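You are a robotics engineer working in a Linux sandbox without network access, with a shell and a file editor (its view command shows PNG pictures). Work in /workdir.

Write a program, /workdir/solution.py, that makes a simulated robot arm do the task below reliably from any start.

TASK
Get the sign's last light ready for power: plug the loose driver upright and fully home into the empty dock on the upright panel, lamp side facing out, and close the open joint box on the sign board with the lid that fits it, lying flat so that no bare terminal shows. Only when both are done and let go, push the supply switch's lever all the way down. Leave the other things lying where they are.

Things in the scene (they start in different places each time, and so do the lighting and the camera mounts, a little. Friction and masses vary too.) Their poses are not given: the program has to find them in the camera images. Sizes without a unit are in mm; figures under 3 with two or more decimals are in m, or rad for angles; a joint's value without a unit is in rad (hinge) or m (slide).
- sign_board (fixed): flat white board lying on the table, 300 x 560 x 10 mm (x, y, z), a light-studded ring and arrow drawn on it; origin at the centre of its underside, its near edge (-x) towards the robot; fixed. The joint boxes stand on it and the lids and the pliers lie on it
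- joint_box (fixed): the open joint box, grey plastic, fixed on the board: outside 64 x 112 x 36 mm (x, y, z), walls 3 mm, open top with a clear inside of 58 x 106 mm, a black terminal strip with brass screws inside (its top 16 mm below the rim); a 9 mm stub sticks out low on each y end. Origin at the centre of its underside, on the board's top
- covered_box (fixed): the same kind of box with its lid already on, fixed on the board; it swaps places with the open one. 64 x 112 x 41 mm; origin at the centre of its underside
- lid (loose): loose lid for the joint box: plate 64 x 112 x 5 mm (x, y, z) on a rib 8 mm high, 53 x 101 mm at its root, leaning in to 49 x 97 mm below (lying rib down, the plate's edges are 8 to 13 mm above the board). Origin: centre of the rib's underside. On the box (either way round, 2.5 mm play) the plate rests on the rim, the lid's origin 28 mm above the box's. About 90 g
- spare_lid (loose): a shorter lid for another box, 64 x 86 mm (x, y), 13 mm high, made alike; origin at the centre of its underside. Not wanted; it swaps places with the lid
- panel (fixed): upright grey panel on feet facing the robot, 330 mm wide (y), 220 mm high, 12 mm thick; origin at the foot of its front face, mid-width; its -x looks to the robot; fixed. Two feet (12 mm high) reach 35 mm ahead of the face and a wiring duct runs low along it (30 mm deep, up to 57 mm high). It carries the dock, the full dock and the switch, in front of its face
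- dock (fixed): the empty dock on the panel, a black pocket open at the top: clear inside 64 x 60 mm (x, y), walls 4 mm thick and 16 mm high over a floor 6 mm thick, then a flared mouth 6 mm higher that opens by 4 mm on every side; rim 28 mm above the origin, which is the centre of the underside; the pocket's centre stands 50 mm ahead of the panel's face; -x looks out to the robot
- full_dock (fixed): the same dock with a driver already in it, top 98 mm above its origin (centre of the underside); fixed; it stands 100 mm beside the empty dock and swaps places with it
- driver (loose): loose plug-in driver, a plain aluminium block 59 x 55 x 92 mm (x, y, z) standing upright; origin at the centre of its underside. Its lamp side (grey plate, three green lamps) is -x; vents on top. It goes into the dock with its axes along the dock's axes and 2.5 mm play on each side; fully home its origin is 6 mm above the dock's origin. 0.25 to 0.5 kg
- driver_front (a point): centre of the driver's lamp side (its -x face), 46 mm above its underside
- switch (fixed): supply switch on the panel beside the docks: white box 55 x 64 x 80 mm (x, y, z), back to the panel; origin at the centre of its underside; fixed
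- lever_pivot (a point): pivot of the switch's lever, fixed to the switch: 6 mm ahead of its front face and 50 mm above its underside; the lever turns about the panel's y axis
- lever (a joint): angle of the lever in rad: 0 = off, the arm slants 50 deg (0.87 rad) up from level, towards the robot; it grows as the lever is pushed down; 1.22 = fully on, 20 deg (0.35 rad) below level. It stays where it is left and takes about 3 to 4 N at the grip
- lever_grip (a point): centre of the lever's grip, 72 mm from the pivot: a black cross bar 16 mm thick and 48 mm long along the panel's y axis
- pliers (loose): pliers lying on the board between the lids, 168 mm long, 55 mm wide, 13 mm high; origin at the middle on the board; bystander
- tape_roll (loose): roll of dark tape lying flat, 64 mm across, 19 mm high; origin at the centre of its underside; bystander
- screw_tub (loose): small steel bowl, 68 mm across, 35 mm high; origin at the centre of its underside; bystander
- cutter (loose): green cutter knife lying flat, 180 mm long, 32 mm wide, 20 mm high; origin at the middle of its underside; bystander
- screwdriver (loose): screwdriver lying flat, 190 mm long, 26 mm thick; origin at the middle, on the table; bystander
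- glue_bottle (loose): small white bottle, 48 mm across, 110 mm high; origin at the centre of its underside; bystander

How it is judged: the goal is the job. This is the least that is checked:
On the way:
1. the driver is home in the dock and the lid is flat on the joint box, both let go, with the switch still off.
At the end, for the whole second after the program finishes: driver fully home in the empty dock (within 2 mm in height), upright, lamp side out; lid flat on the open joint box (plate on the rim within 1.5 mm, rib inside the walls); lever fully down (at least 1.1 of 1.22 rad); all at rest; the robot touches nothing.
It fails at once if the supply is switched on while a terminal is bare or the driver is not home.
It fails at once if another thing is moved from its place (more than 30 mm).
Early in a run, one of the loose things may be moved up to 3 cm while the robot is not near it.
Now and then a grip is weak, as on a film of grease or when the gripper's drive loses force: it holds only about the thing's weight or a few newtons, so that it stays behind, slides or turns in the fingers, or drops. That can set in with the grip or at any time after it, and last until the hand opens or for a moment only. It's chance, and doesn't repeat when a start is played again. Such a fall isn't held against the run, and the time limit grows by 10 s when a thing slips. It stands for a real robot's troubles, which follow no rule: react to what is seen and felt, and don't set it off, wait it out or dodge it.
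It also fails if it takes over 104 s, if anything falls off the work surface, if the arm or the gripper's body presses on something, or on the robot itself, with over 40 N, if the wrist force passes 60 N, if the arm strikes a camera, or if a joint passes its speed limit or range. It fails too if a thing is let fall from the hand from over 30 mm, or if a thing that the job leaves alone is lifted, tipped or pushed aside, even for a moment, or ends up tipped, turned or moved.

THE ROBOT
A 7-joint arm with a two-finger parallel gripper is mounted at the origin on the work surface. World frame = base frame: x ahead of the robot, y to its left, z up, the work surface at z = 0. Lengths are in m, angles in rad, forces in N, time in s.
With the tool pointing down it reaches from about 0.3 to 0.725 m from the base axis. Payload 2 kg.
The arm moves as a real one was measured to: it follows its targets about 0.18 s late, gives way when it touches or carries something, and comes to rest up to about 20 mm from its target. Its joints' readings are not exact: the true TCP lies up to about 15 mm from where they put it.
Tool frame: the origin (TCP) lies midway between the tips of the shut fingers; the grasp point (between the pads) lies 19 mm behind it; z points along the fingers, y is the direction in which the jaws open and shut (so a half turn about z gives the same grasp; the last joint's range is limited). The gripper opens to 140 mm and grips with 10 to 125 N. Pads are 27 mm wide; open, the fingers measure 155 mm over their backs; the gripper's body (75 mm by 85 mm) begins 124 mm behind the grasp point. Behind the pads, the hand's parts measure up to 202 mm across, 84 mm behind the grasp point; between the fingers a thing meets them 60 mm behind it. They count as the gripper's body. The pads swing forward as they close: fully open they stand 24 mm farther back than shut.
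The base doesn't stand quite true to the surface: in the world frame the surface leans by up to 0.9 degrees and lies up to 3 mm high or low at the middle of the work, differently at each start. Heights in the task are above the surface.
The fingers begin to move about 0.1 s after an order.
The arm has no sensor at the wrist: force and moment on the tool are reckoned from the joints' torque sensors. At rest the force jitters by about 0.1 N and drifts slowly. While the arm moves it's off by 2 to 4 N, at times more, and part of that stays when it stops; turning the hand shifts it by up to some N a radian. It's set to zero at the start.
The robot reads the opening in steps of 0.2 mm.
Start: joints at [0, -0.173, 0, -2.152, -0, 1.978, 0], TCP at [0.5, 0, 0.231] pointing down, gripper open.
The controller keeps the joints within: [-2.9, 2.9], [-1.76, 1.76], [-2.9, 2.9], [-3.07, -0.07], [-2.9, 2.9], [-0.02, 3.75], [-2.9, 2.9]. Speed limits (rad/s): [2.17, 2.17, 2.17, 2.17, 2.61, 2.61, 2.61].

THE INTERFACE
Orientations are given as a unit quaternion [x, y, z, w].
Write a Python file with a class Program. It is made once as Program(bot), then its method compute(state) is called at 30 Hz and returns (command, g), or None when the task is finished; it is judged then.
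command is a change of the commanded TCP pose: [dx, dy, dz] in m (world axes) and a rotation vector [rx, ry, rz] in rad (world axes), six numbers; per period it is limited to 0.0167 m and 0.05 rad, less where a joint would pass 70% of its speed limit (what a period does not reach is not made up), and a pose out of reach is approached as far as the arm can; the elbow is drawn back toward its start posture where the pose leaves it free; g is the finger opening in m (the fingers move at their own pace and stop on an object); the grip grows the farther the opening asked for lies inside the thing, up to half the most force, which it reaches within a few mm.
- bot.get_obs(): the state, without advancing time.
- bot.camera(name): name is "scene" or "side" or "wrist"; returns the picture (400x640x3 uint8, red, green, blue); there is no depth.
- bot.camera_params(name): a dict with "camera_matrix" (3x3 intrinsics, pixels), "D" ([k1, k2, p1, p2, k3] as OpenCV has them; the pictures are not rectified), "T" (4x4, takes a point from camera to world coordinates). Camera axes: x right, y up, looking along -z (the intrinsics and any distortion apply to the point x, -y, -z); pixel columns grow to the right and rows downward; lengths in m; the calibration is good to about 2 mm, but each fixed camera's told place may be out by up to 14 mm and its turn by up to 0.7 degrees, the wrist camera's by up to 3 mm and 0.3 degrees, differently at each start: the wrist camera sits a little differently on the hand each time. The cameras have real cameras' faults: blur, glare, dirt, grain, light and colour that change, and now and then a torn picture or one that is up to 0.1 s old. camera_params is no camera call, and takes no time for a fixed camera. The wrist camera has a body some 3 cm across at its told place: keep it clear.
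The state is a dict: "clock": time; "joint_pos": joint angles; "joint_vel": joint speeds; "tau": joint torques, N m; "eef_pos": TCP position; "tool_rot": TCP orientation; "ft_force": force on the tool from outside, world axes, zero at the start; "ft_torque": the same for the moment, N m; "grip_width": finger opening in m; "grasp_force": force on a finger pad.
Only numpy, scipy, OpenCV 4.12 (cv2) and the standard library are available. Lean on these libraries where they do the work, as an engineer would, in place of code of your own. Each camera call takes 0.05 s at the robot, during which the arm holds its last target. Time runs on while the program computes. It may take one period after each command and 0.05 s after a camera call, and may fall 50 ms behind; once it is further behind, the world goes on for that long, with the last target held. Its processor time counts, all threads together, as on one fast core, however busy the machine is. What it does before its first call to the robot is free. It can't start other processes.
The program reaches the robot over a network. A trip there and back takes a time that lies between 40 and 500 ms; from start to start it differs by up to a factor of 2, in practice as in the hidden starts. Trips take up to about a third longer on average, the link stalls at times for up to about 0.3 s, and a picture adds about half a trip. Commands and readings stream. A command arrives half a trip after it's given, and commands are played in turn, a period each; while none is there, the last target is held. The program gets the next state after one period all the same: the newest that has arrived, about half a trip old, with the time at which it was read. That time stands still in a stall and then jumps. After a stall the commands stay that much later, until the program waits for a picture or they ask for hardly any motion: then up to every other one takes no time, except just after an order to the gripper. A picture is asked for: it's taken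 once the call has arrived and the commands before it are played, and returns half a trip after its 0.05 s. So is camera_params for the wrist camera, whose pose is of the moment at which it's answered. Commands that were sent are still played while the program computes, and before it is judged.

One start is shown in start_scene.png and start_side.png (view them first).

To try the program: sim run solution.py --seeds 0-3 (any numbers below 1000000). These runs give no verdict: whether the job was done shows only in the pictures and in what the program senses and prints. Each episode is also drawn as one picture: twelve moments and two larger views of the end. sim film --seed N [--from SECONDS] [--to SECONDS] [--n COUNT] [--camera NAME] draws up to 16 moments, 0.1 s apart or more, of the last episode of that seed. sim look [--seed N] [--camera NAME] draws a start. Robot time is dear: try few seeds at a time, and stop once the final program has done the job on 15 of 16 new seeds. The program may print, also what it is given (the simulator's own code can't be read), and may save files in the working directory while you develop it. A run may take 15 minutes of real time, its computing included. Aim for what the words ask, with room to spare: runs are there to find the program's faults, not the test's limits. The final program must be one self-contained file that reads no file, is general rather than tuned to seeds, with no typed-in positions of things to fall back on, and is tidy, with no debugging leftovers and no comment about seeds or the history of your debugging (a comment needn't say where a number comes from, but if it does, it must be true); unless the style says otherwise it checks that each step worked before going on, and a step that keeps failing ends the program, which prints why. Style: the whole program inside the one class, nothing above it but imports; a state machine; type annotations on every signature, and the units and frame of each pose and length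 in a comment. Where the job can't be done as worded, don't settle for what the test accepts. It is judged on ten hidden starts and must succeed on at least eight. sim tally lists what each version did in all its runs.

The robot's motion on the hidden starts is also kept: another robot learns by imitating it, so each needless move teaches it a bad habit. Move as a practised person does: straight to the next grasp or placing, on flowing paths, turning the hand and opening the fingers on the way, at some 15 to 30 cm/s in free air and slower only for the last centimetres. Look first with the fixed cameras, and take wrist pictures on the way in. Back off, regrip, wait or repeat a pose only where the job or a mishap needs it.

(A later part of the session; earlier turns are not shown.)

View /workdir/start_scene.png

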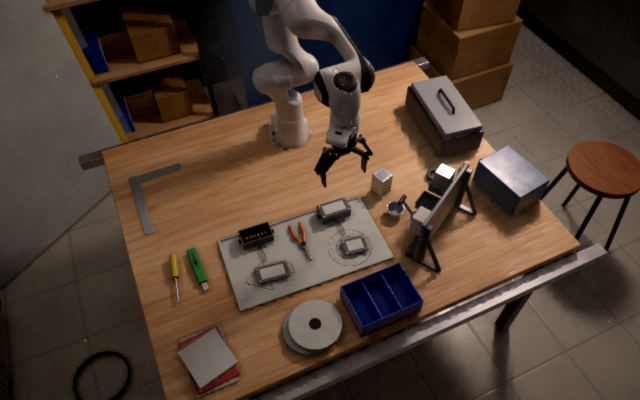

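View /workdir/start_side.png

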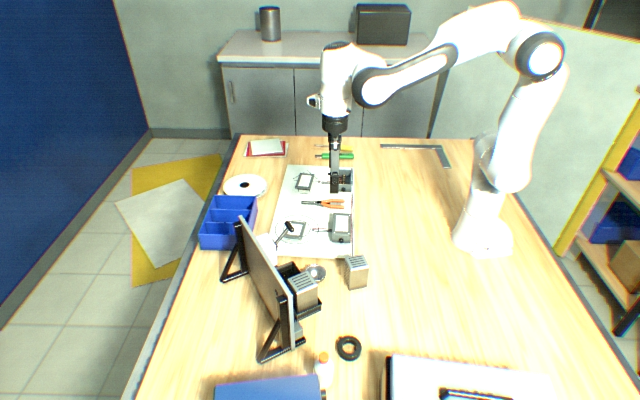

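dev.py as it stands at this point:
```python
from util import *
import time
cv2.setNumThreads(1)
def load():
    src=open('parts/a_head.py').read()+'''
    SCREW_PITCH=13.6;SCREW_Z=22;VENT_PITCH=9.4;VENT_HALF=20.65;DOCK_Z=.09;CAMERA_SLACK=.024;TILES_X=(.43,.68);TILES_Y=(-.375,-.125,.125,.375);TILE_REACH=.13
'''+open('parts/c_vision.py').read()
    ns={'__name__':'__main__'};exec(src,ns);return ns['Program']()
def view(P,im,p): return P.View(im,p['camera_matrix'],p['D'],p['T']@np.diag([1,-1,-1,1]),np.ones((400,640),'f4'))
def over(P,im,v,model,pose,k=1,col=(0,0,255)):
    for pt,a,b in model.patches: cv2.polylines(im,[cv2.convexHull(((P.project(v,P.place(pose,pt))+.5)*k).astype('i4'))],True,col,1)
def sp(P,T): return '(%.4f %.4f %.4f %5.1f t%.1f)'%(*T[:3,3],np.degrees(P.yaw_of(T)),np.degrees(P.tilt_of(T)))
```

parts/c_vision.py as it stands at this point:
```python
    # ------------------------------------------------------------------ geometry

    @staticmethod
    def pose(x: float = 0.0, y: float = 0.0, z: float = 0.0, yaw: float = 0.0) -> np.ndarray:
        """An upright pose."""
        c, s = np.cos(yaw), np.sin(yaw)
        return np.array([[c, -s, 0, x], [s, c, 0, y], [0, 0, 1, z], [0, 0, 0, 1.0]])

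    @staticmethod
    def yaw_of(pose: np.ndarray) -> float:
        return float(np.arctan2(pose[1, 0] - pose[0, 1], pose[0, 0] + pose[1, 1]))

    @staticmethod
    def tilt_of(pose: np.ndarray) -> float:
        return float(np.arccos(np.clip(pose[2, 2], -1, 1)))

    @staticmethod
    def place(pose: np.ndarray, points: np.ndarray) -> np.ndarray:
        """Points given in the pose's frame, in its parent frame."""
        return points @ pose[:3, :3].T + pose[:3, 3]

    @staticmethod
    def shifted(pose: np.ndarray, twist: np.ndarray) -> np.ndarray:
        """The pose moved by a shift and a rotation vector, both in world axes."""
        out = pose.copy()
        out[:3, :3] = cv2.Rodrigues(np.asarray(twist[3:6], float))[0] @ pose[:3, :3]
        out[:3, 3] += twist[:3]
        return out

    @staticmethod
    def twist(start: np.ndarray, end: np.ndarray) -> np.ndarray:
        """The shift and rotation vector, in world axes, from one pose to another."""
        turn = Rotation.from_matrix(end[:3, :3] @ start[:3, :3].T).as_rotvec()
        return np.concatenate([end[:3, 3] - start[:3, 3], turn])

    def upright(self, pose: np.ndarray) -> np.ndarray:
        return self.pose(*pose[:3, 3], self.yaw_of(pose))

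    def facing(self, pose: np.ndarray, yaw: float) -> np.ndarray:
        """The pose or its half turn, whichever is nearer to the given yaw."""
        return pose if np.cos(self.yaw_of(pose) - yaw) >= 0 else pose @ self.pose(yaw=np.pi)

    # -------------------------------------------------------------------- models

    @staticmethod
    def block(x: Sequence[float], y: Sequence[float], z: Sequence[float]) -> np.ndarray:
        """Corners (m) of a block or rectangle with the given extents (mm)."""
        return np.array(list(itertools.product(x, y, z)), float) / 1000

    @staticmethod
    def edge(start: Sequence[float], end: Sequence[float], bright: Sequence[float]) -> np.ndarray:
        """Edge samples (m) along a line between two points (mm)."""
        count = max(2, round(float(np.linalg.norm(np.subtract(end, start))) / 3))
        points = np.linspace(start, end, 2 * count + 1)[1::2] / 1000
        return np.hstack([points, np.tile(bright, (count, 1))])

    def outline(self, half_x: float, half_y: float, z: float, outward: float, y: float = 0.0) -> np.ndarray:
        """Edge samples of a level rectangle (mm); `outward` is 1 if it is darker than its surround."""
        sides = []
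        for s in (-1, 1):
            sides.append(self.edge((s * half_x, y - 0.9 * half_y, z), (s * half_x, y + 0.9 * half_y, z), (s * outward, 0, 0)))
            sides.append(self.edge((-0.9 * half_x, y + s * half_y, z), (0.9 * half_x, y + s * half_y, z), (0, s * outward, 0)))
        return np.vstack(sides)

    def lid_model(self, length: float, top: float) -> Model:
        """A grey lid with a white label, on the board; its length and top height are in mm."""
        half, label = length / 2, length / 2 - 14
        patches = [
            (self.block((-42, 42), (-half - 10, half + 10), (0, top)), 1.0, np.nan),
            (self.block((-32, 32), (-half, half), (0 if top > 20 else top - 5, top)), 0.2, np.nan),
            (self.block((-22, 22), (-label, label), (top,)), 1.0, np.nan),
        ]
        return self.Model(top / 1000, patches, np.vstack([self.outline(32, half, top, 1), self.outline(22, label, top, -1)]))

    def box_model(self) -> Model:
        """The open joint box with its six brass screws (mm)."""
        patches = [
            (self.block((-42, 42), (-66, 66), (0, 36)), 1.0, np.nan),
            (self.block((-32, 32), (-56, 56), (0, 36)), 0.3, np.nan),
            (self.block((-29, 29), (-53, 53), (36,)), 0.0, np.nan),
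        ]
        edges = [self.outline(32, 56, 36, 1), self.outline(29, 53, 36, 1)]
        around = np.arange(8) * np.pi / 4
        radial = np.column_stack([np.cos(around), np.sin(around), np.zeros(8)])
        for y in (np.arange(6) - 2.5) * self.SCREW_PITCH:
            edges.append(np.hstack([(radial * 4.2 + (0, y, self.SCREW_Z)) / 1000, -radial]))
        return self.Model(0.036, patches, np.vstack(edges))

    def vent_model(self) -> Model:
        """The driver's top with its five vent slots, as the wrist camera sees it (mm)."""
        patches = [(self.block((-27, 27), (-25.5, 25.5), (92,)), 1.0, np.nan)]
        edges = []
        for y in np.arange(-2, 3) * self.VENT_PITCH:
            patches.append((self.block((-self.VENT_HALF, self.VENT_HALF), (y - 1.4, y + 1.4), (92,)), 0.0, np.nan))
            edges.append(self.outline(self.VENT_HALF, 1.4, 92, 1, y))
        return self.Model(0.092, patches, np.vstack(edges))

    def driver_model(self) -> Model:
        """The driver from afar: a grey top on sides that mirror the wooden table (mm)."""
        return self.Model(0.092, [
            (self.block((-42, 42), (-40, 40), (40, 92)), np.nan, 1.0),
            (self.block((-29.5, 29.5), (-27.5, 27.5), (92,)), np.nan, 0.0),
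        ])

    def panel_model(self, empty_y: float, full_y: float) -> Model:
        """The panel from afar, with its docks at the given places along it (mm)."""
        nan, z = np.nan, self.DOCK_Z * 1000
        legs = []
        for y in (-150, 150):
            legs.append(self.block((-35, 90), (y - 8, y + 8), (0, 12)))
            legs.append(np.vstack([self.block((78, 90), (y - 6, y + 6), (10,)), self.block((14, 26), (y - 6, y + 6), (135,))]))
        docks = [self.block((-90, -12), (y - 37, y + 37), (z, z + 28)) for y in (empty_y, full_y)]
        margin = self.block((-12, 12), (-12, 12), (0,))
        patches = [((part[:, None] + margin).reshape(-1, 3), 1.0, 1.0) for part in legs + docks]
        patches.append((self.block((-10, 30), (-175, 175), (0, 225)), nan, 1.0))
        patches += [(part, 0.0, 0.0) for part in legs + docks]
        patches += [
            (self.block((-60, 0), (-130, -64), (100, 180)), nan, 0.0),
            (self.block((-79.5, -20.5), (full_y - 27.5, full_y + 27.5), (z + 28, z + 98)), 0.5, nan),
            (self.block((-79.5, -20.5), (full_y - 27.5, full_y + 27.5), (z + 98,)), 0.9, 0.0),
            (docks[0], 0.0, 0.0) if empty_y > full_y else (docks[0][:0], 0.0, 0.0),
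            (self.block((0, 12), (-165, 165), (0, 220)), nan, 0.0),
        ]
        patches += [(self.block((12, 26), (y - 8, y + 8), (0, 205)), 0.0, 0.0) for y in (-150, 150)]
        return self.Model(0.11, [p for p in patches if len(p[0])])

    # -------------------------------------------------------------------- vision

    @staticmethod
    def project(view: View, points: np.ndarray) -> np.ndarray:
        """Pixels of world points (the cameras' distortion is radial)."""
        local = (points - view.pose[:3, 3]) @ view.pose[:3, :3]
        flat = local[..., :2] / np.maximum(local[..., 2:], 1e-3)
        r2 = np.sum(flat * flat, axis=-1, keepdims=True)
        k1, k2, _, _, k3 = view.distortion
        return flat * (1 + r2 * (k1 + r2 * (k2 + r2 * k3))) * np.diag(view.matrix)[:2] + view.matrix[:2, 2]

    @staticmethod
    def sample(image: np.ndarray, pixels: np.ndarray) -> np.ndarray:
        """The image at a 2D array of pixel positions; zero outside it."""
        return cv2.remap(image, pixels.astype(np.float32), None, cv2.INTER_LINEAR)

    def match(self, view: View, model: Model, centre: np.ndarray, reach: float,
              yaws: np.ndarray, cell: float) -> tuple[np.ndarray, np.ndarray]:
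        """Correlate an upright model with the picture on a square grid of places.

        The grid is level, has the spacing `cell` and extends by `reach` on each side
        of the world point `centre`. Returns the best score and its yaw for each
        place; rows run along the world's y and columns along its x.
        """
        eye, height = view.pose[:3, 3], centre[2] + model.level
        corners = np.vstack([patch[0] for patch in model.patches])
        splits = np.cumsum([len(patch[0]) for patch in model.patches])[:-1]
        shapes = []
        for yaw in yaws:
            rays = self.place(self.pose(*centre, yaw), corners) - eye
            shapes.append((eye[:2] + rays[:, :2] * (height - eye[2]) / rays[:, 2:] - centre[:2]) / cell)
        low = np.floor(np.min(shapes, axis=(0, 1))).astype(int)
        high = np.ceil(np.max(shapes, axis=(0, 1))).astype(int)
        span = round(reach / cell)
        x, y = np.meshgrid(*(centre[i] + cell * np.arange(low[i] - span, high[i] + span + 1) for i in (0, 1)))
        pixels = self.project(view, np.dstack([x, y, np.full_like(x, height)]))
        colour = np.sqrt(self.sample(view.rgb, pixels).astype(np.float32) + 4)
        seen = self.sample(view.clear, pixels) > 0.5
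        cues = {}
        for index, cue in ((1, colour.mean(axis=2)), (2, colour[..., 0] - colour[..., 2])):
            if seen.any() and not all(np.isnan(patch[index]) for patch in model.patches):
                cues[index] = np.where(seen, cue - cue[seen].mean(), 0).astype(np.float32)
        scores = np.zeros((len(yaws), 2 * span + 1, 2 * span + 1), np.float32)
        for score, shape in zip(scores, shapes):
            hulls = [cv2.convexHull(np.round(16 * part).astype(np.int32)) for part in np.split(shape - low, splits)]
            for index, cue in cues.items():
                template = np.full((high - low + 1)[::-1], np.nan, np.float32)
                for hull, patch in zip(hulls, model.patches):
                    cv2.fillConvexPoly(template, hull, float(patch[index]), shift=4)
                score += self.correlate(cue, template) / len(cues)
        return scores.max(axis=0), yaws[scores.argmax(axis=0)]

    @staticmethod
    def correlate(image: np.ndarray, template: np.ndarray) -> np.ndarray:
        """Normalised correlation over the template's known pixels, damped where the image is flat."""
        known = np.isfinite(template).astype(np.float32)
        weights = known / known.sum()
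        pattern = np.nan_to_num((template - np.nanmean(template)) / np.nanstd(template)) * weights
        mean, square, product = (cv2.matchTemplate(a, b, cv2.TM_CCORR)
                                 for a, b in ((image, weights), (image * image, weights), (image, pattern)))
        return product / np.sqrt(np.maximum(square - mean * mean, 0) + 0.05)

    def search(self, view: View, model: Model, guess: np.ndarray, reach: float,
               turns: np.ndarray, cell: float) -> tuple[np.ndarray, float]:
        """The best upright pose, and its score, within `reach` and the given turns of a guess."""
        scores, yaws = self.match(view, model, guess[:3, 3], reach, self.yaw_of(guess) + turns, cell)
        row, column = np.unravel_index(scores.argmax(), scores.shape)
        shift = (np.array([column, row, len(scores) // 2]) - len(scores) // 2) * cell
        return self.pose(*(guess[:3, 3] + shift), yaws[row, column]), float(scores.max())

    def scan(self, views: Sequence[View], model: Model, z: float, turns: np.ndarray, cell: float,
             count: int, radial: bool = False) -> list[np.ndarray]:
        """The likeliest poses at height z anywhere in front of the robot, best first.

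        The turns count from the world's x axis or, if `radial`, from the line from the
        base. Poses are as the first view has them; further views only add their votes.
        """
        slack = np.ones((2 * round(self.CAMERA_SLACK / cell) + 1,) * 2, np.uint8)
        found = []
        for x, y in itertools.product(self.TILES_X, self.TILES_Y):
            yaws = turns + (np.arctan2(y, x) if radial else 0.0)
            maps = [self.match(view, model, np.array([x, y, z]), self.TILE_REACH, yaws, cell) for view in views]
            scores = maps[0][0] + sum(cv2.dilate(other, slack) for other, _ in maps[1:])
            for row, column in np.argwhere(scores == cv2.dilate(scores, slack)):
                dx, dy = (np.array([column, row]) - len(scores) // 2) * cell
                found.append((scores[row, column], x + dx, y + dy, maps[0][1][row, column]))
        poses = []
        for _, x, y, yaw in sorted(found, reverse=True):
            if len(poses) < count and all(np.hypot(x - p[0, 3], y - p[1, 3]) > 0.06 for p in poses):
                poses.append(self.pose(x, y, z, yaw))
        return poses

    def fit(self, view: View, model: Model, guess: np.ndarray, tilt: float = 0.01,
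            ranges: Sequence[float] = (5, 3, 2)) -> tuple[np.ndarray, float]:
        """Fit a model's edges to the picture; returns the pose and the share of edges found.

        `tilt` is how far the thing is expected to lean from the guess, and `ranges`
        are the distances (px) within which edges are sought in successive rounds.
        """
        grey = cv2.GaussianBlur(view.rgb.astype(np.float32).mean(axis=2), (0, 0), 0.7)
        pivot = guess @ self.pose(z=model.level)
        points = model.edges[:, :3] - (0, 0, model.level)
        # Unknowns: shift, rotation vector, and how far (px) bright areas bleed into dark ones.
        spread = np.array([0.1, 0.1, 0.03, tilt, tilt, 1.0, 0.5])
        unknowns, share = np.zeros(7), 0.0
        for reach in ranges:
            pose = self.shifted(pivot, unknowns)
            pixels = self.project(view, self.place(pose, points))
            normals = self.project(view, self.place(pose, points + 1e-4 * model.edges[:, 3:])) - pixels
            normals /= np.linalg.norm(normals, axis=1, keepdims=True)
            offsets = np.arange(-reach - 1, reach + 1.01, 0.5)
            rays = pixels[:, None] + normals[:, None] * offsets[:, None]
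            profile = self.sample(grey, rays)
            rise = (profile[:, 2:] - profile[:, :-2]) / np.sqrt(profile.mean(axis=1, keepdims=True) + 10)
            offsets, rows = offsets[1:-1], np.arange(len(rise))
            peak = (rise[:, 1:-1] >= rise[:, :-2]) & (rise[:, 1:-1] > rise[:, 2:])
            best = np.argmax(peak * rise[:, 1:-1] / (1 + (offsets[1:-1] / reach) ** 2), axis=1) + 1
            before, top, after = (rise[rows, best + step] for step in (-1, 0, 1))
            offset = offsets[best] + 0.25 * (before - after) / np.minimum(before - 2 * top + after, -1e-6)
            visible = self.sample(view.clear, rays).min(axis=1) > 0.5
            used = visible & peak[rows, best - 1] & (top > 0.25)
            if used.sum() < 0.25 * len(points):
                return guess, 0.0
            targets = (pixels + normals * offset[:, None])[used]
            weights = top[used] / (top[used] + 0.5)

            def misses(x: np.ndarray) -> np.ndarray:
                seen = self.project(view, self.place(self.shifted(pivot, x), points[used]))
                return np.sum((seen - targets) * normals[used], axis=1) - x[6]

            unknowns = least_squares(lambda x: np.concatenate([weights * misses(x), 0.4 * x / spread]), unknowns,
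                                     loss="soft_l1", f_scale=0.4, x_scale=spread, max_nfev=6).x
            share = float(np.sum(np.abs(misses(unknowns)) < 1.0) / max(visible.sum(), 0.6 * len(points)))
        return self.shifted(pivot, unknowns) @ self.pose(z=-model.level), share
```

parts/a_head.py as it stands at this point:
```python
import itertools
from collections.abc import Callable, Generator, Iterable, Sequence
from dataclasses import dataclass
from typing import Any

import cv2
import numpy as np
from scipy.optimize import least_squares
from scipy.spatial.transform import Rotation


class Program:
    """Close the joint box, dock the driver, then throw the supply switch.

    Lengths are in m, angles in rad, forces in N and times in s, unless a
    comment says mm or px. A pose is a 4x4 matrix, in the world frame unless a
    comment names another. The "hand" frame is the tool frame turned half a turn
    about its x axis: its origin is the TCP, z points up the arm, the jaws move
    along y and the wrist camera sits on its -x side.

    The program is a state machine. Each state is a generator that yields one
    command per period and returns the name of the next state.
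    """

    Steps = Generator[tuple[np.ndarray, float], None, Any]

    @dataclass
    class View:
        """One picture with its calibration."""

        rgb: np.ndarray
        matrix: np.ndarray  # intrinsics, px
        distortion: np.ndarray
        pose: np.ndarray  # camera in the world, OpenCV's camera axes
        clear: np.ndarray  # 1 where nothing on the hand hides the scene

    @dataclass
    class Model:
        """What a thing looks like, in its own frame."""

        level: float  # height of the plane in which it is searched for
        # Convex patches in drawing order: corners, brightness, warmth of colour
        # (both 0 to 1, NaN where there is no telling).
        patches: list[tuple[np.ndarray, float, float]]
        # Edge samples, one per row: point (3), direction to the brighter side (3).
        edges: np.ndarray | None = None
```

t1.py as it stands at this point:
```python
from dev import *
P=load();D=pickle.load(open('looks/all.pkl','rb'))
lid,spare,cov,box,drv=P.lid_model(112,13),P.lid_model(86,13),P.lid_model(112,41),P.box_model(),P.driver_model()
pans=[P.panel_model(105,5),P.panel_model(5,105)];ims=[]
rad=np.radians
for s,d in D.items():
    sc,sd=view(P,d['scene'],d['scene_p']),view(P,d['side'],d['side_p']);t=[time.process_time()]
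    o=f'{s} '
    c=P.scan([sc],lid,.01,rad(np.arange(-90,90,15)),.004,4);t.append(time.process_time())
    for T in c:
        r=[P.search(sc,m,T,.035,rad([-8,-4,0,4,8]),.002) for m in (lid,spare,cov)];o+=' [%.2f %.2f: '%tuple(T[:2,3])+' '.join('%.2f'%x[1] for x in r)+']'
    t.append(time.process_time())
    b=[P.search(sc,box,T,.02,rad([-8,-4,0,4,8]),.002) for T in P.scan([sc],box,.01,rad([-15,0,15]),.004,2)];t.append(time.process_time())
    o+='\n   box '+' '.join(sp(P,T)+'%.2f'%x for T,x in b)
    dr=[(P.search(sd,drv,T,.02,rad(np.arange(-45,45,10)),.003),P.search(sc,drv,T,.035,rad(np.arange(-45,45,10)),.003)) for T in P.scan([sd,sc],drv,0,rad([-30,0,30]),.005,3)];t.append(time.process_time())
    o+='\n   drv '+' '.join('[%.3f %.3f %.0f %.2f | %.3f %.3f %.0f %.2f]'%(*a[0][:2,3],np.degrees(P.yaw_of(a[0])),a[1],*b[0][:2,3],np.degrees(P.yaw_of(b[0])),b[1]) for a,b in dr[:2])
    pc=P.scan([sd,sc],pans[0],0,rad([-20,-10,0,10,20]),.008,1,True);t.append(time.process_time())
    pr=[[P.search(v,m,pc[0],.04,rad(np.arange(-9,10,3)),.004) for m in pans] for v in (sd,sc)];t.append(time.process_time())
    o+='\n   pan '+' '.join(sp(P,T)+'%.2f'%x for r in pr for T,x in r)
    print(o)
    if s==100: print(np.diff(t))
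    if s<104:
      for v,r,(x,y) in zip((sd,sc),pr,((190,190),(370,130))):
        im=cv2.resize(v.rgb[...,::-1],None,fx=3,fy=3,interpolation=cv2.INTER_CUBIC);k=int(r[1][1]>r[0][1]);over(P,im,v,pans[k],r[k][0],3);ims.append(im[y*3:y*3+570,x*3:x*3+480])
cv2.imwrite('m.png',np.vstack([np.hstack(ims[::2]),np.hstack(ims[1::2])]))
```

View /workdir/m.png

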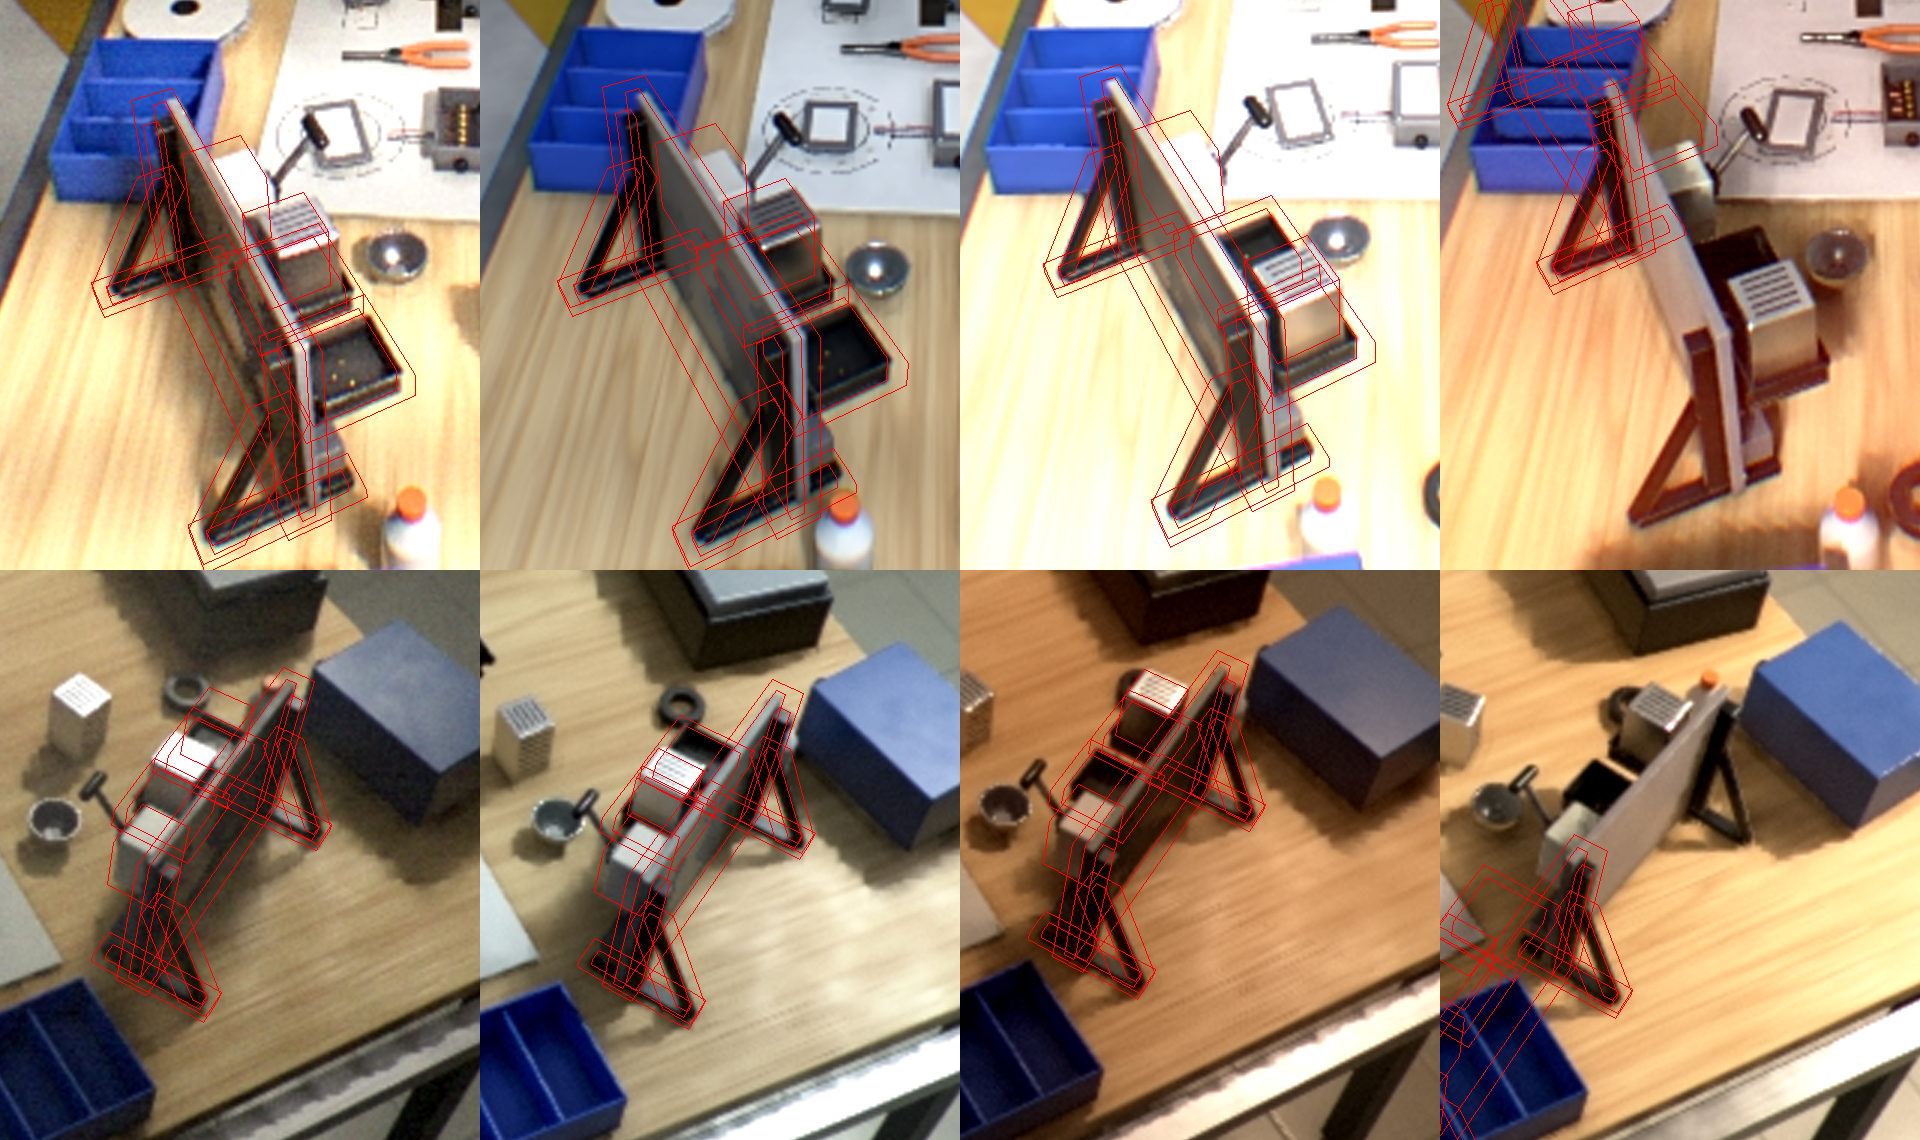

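```bash
cd /workdir; python3 - <<'E'
s=open('parts/c_vision.py').read()
a=s.index("        scores = np.zeros((len(yaws), 2 * span");b=s.index("    def search(")
s=s[:a]+'''        templates = np.full((len(yaws), *(high - low + 1)[::-1], 2), np.nan, np.float32)
        for template, shape in zip(templates, shapes):
            for part, patch in zip(np.split(np.round(16 * (shape - low)).astype(np.int32), splits), model.patches):
                cv2.fillConvexPoly(template, cv2.convexHull(part), patch[1:], shift=4)
        scores = np.mean([self.correlate(cue, templates[..., index - 1]) for index, cue in cues.items()], axis=0)
        return scores.max(axis=0), yaws[scores.argmax(axis=0)]

    @staticmethod
    def correlate(image: np.ndarray, templates: np.ndarray) -> np.ndarray:
        """Normalised correlation over each template's known pixels, damped where the image is flat."""
        weights = np.isfinite(templates).astype(np.float32)
        values = np.where(weights > 0, templates, np.float32(0))
        weights /= weights.sum(axis=(1, 2), keepdims=True)
        values -= np.sum(values * weights, axis=(1, 2), keepdims=True)
        values *= weights / np.sqrt(np.sum(values * values * weights, axis=(1, 2), keepdims=True))
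        size = [fft.next_fast_len(n, real=True) for n in image.shape]
        rows, columns = np.subtract(image.shape, templates.shape[1:]) + 1
        plain, squared, weights, values = (fft.rfft2(a, size) for a in (image, image * image, weights, values))
        mean, square, product = (fft.irfft2(a * b.conj(), size)[:, :rows, :columns]
                                 for a, b in ((plain, weights), (squared, weights), (plain, values)))
        return product / np.sqrt(np.maximum(square - mean * mean, 0) + 0.05)

'''+s[b:]
s=s.replace("if seen.any() and not all(","if not all(").replace("cue - cue[seen].mean()","cue - cv2.mean(cue, seen.view(np.uint8))[0]")
s=s.replace("(0 if top > 20 else top - 5, top)","(0, top)")
open('parts/c_vision.py','w').write(s)
s=open('parts/a_head.py').read().replace("from scipy.optimize","from scipy import fft\nfrom scipy.optimize");open('parts/a_head.py','w').write(s)
E
cat > t2.py <<'E'
from dev import *
from multiprocessing import Pool
P=load();D=pickle.load(open('looks/all.pkl','rb'));rad=np.radians;nan=np.nan
def model(p,flip):
    B=P.block;z=90;e,f=(p['dy'],p['dy']+100) if flip else (p['dy']+100,p['dy']);legs=[];w=p['w']
    for y in (-p['ly'],p['ly']):
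        legs.append(B((-35,p['fx']),(y-w,y+w),(0,12)));legs.append(np.vstack([B((p['sx']-p['st'],p['sx']),(y-w,y+w),(10,)),B((p['px']-p['st'],p['px']),(y-w,y+w),(p['sz'],))]))
    docks=[B((-88,-12),(y-36,y+36),(z,z+28)) for y in (e,f)];m=B((-p['m'],p['m']),(-p['m'],p['m']),(0,))
    pa=[((q[:,None]+m).reshape(-1,3),1.,1.) for q in legs+docks]
    pa+=[(q,0.,p['bw']/50) for q in legs+docks]
    pa+=[(B((-55,0),(p['sy']-32,p['sy']+32),(p['swz'],p['swz']+80)),nan,nan),(B((-79.5,-20.5),(f-27.5,f+27.5),(z+28,z+98)),p['ds']/50,nan),(B((-79.5,-20.5),(f-27.5,f+27.5),(z+98,)),p['dt']/50,0.),(B((0,12),(-165,165),(0,220)),nan,nan)]
    pa+=[(q,0.,p['bw']/50) for q in legs[1::2]]
    pa+=[(B((12,p['px']),(y-w,y+w),(0,p['pz'])),0.,p['bw']/50) for y in (-p['ly'],p['ly'])]
    return P.Model(.11,pa)
p=dict(dy=5,ly=150,w=6,fx=90,sx=90,st=10,px=26,sz=135,m=14,sy=-97,swz=100,pz=205,ds=25,dt=45,bw=0)
S=[]
for s in list(D)[:12]:
    vs=[view(P,D[s][c],D[s][c+'_p']) for c in ('side','scene')]
    r=[[P.search(v,model(p,f),P.pose(.68,.303,0,.5),.03,rad([-6,-3,0,3,6]),.004) for f in (0,1)] for v in vs]
    f=int(r[0][1][1]+r[1][1][1]>r[0][0][1]+r[1][0][1]);S+=[(v,f,x[f][0]) for v,x in zip(vs,r)]
def one(a):
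    p,i=a;v,f,T=S[i];return P.search(v,model(p,f),T,.009,rad([-1.5,0,1.5]),.003)[1]
with Pool(4) as pool:
  ev=lambda p:np.mean(pool.map(one,[(p,i) for i in range(len(S))]))
  best=ev(p);print(best)
  for st in (8,4,2):
    for k in p:
      if k=='m':continue
      for sg in (1,-1):
        while True:
          q=dict(p);q[k]+=sg*st;e=ev(q)
          if e>best+.001:best,p=e,q
          else:break
    print(best,p,flush=True)
E
time OMP_NUM_THREADS=1 python3 t2.py
```

```text
0.5528624020516872
0.6267896468440691 {'dy': 13, 'ly': 150, 'w': 6, 'fx': 90, 'sx': 98, 'st': 2, 'px': 26, 'sz': 119, 'm': 14, 'sy': -97, 'swz': 100, 'pz': 205, 'ds': 25, 'dt': 69, 'bw': 24}
0.6281302683055401 {'dy': 13, 'ly': 150, 'w': 6, 'fx': 90, 'sx': 98, 'st': 2, 'px': 26, 'sz': 119, 'm': 14, 'sy': -97, 'swz': 100, 'pz': 201, 'ds': 25, 'dt': 69, 'bw': 24}
0.6281302683055401 {'dy': 13, 'ly': 150, 'w': 6, 'fx': 90, 'sx': 98, 'st': 2, 'px': 26, 'sz': 119, 'm': 14, 'sy': -97, 'swz': 100, 'pz': 201, 'ds': 25, 'dt': 69, 'bw': 24}

real	0m25.761s
user	0m43.551s
sys	0m19.477s
```

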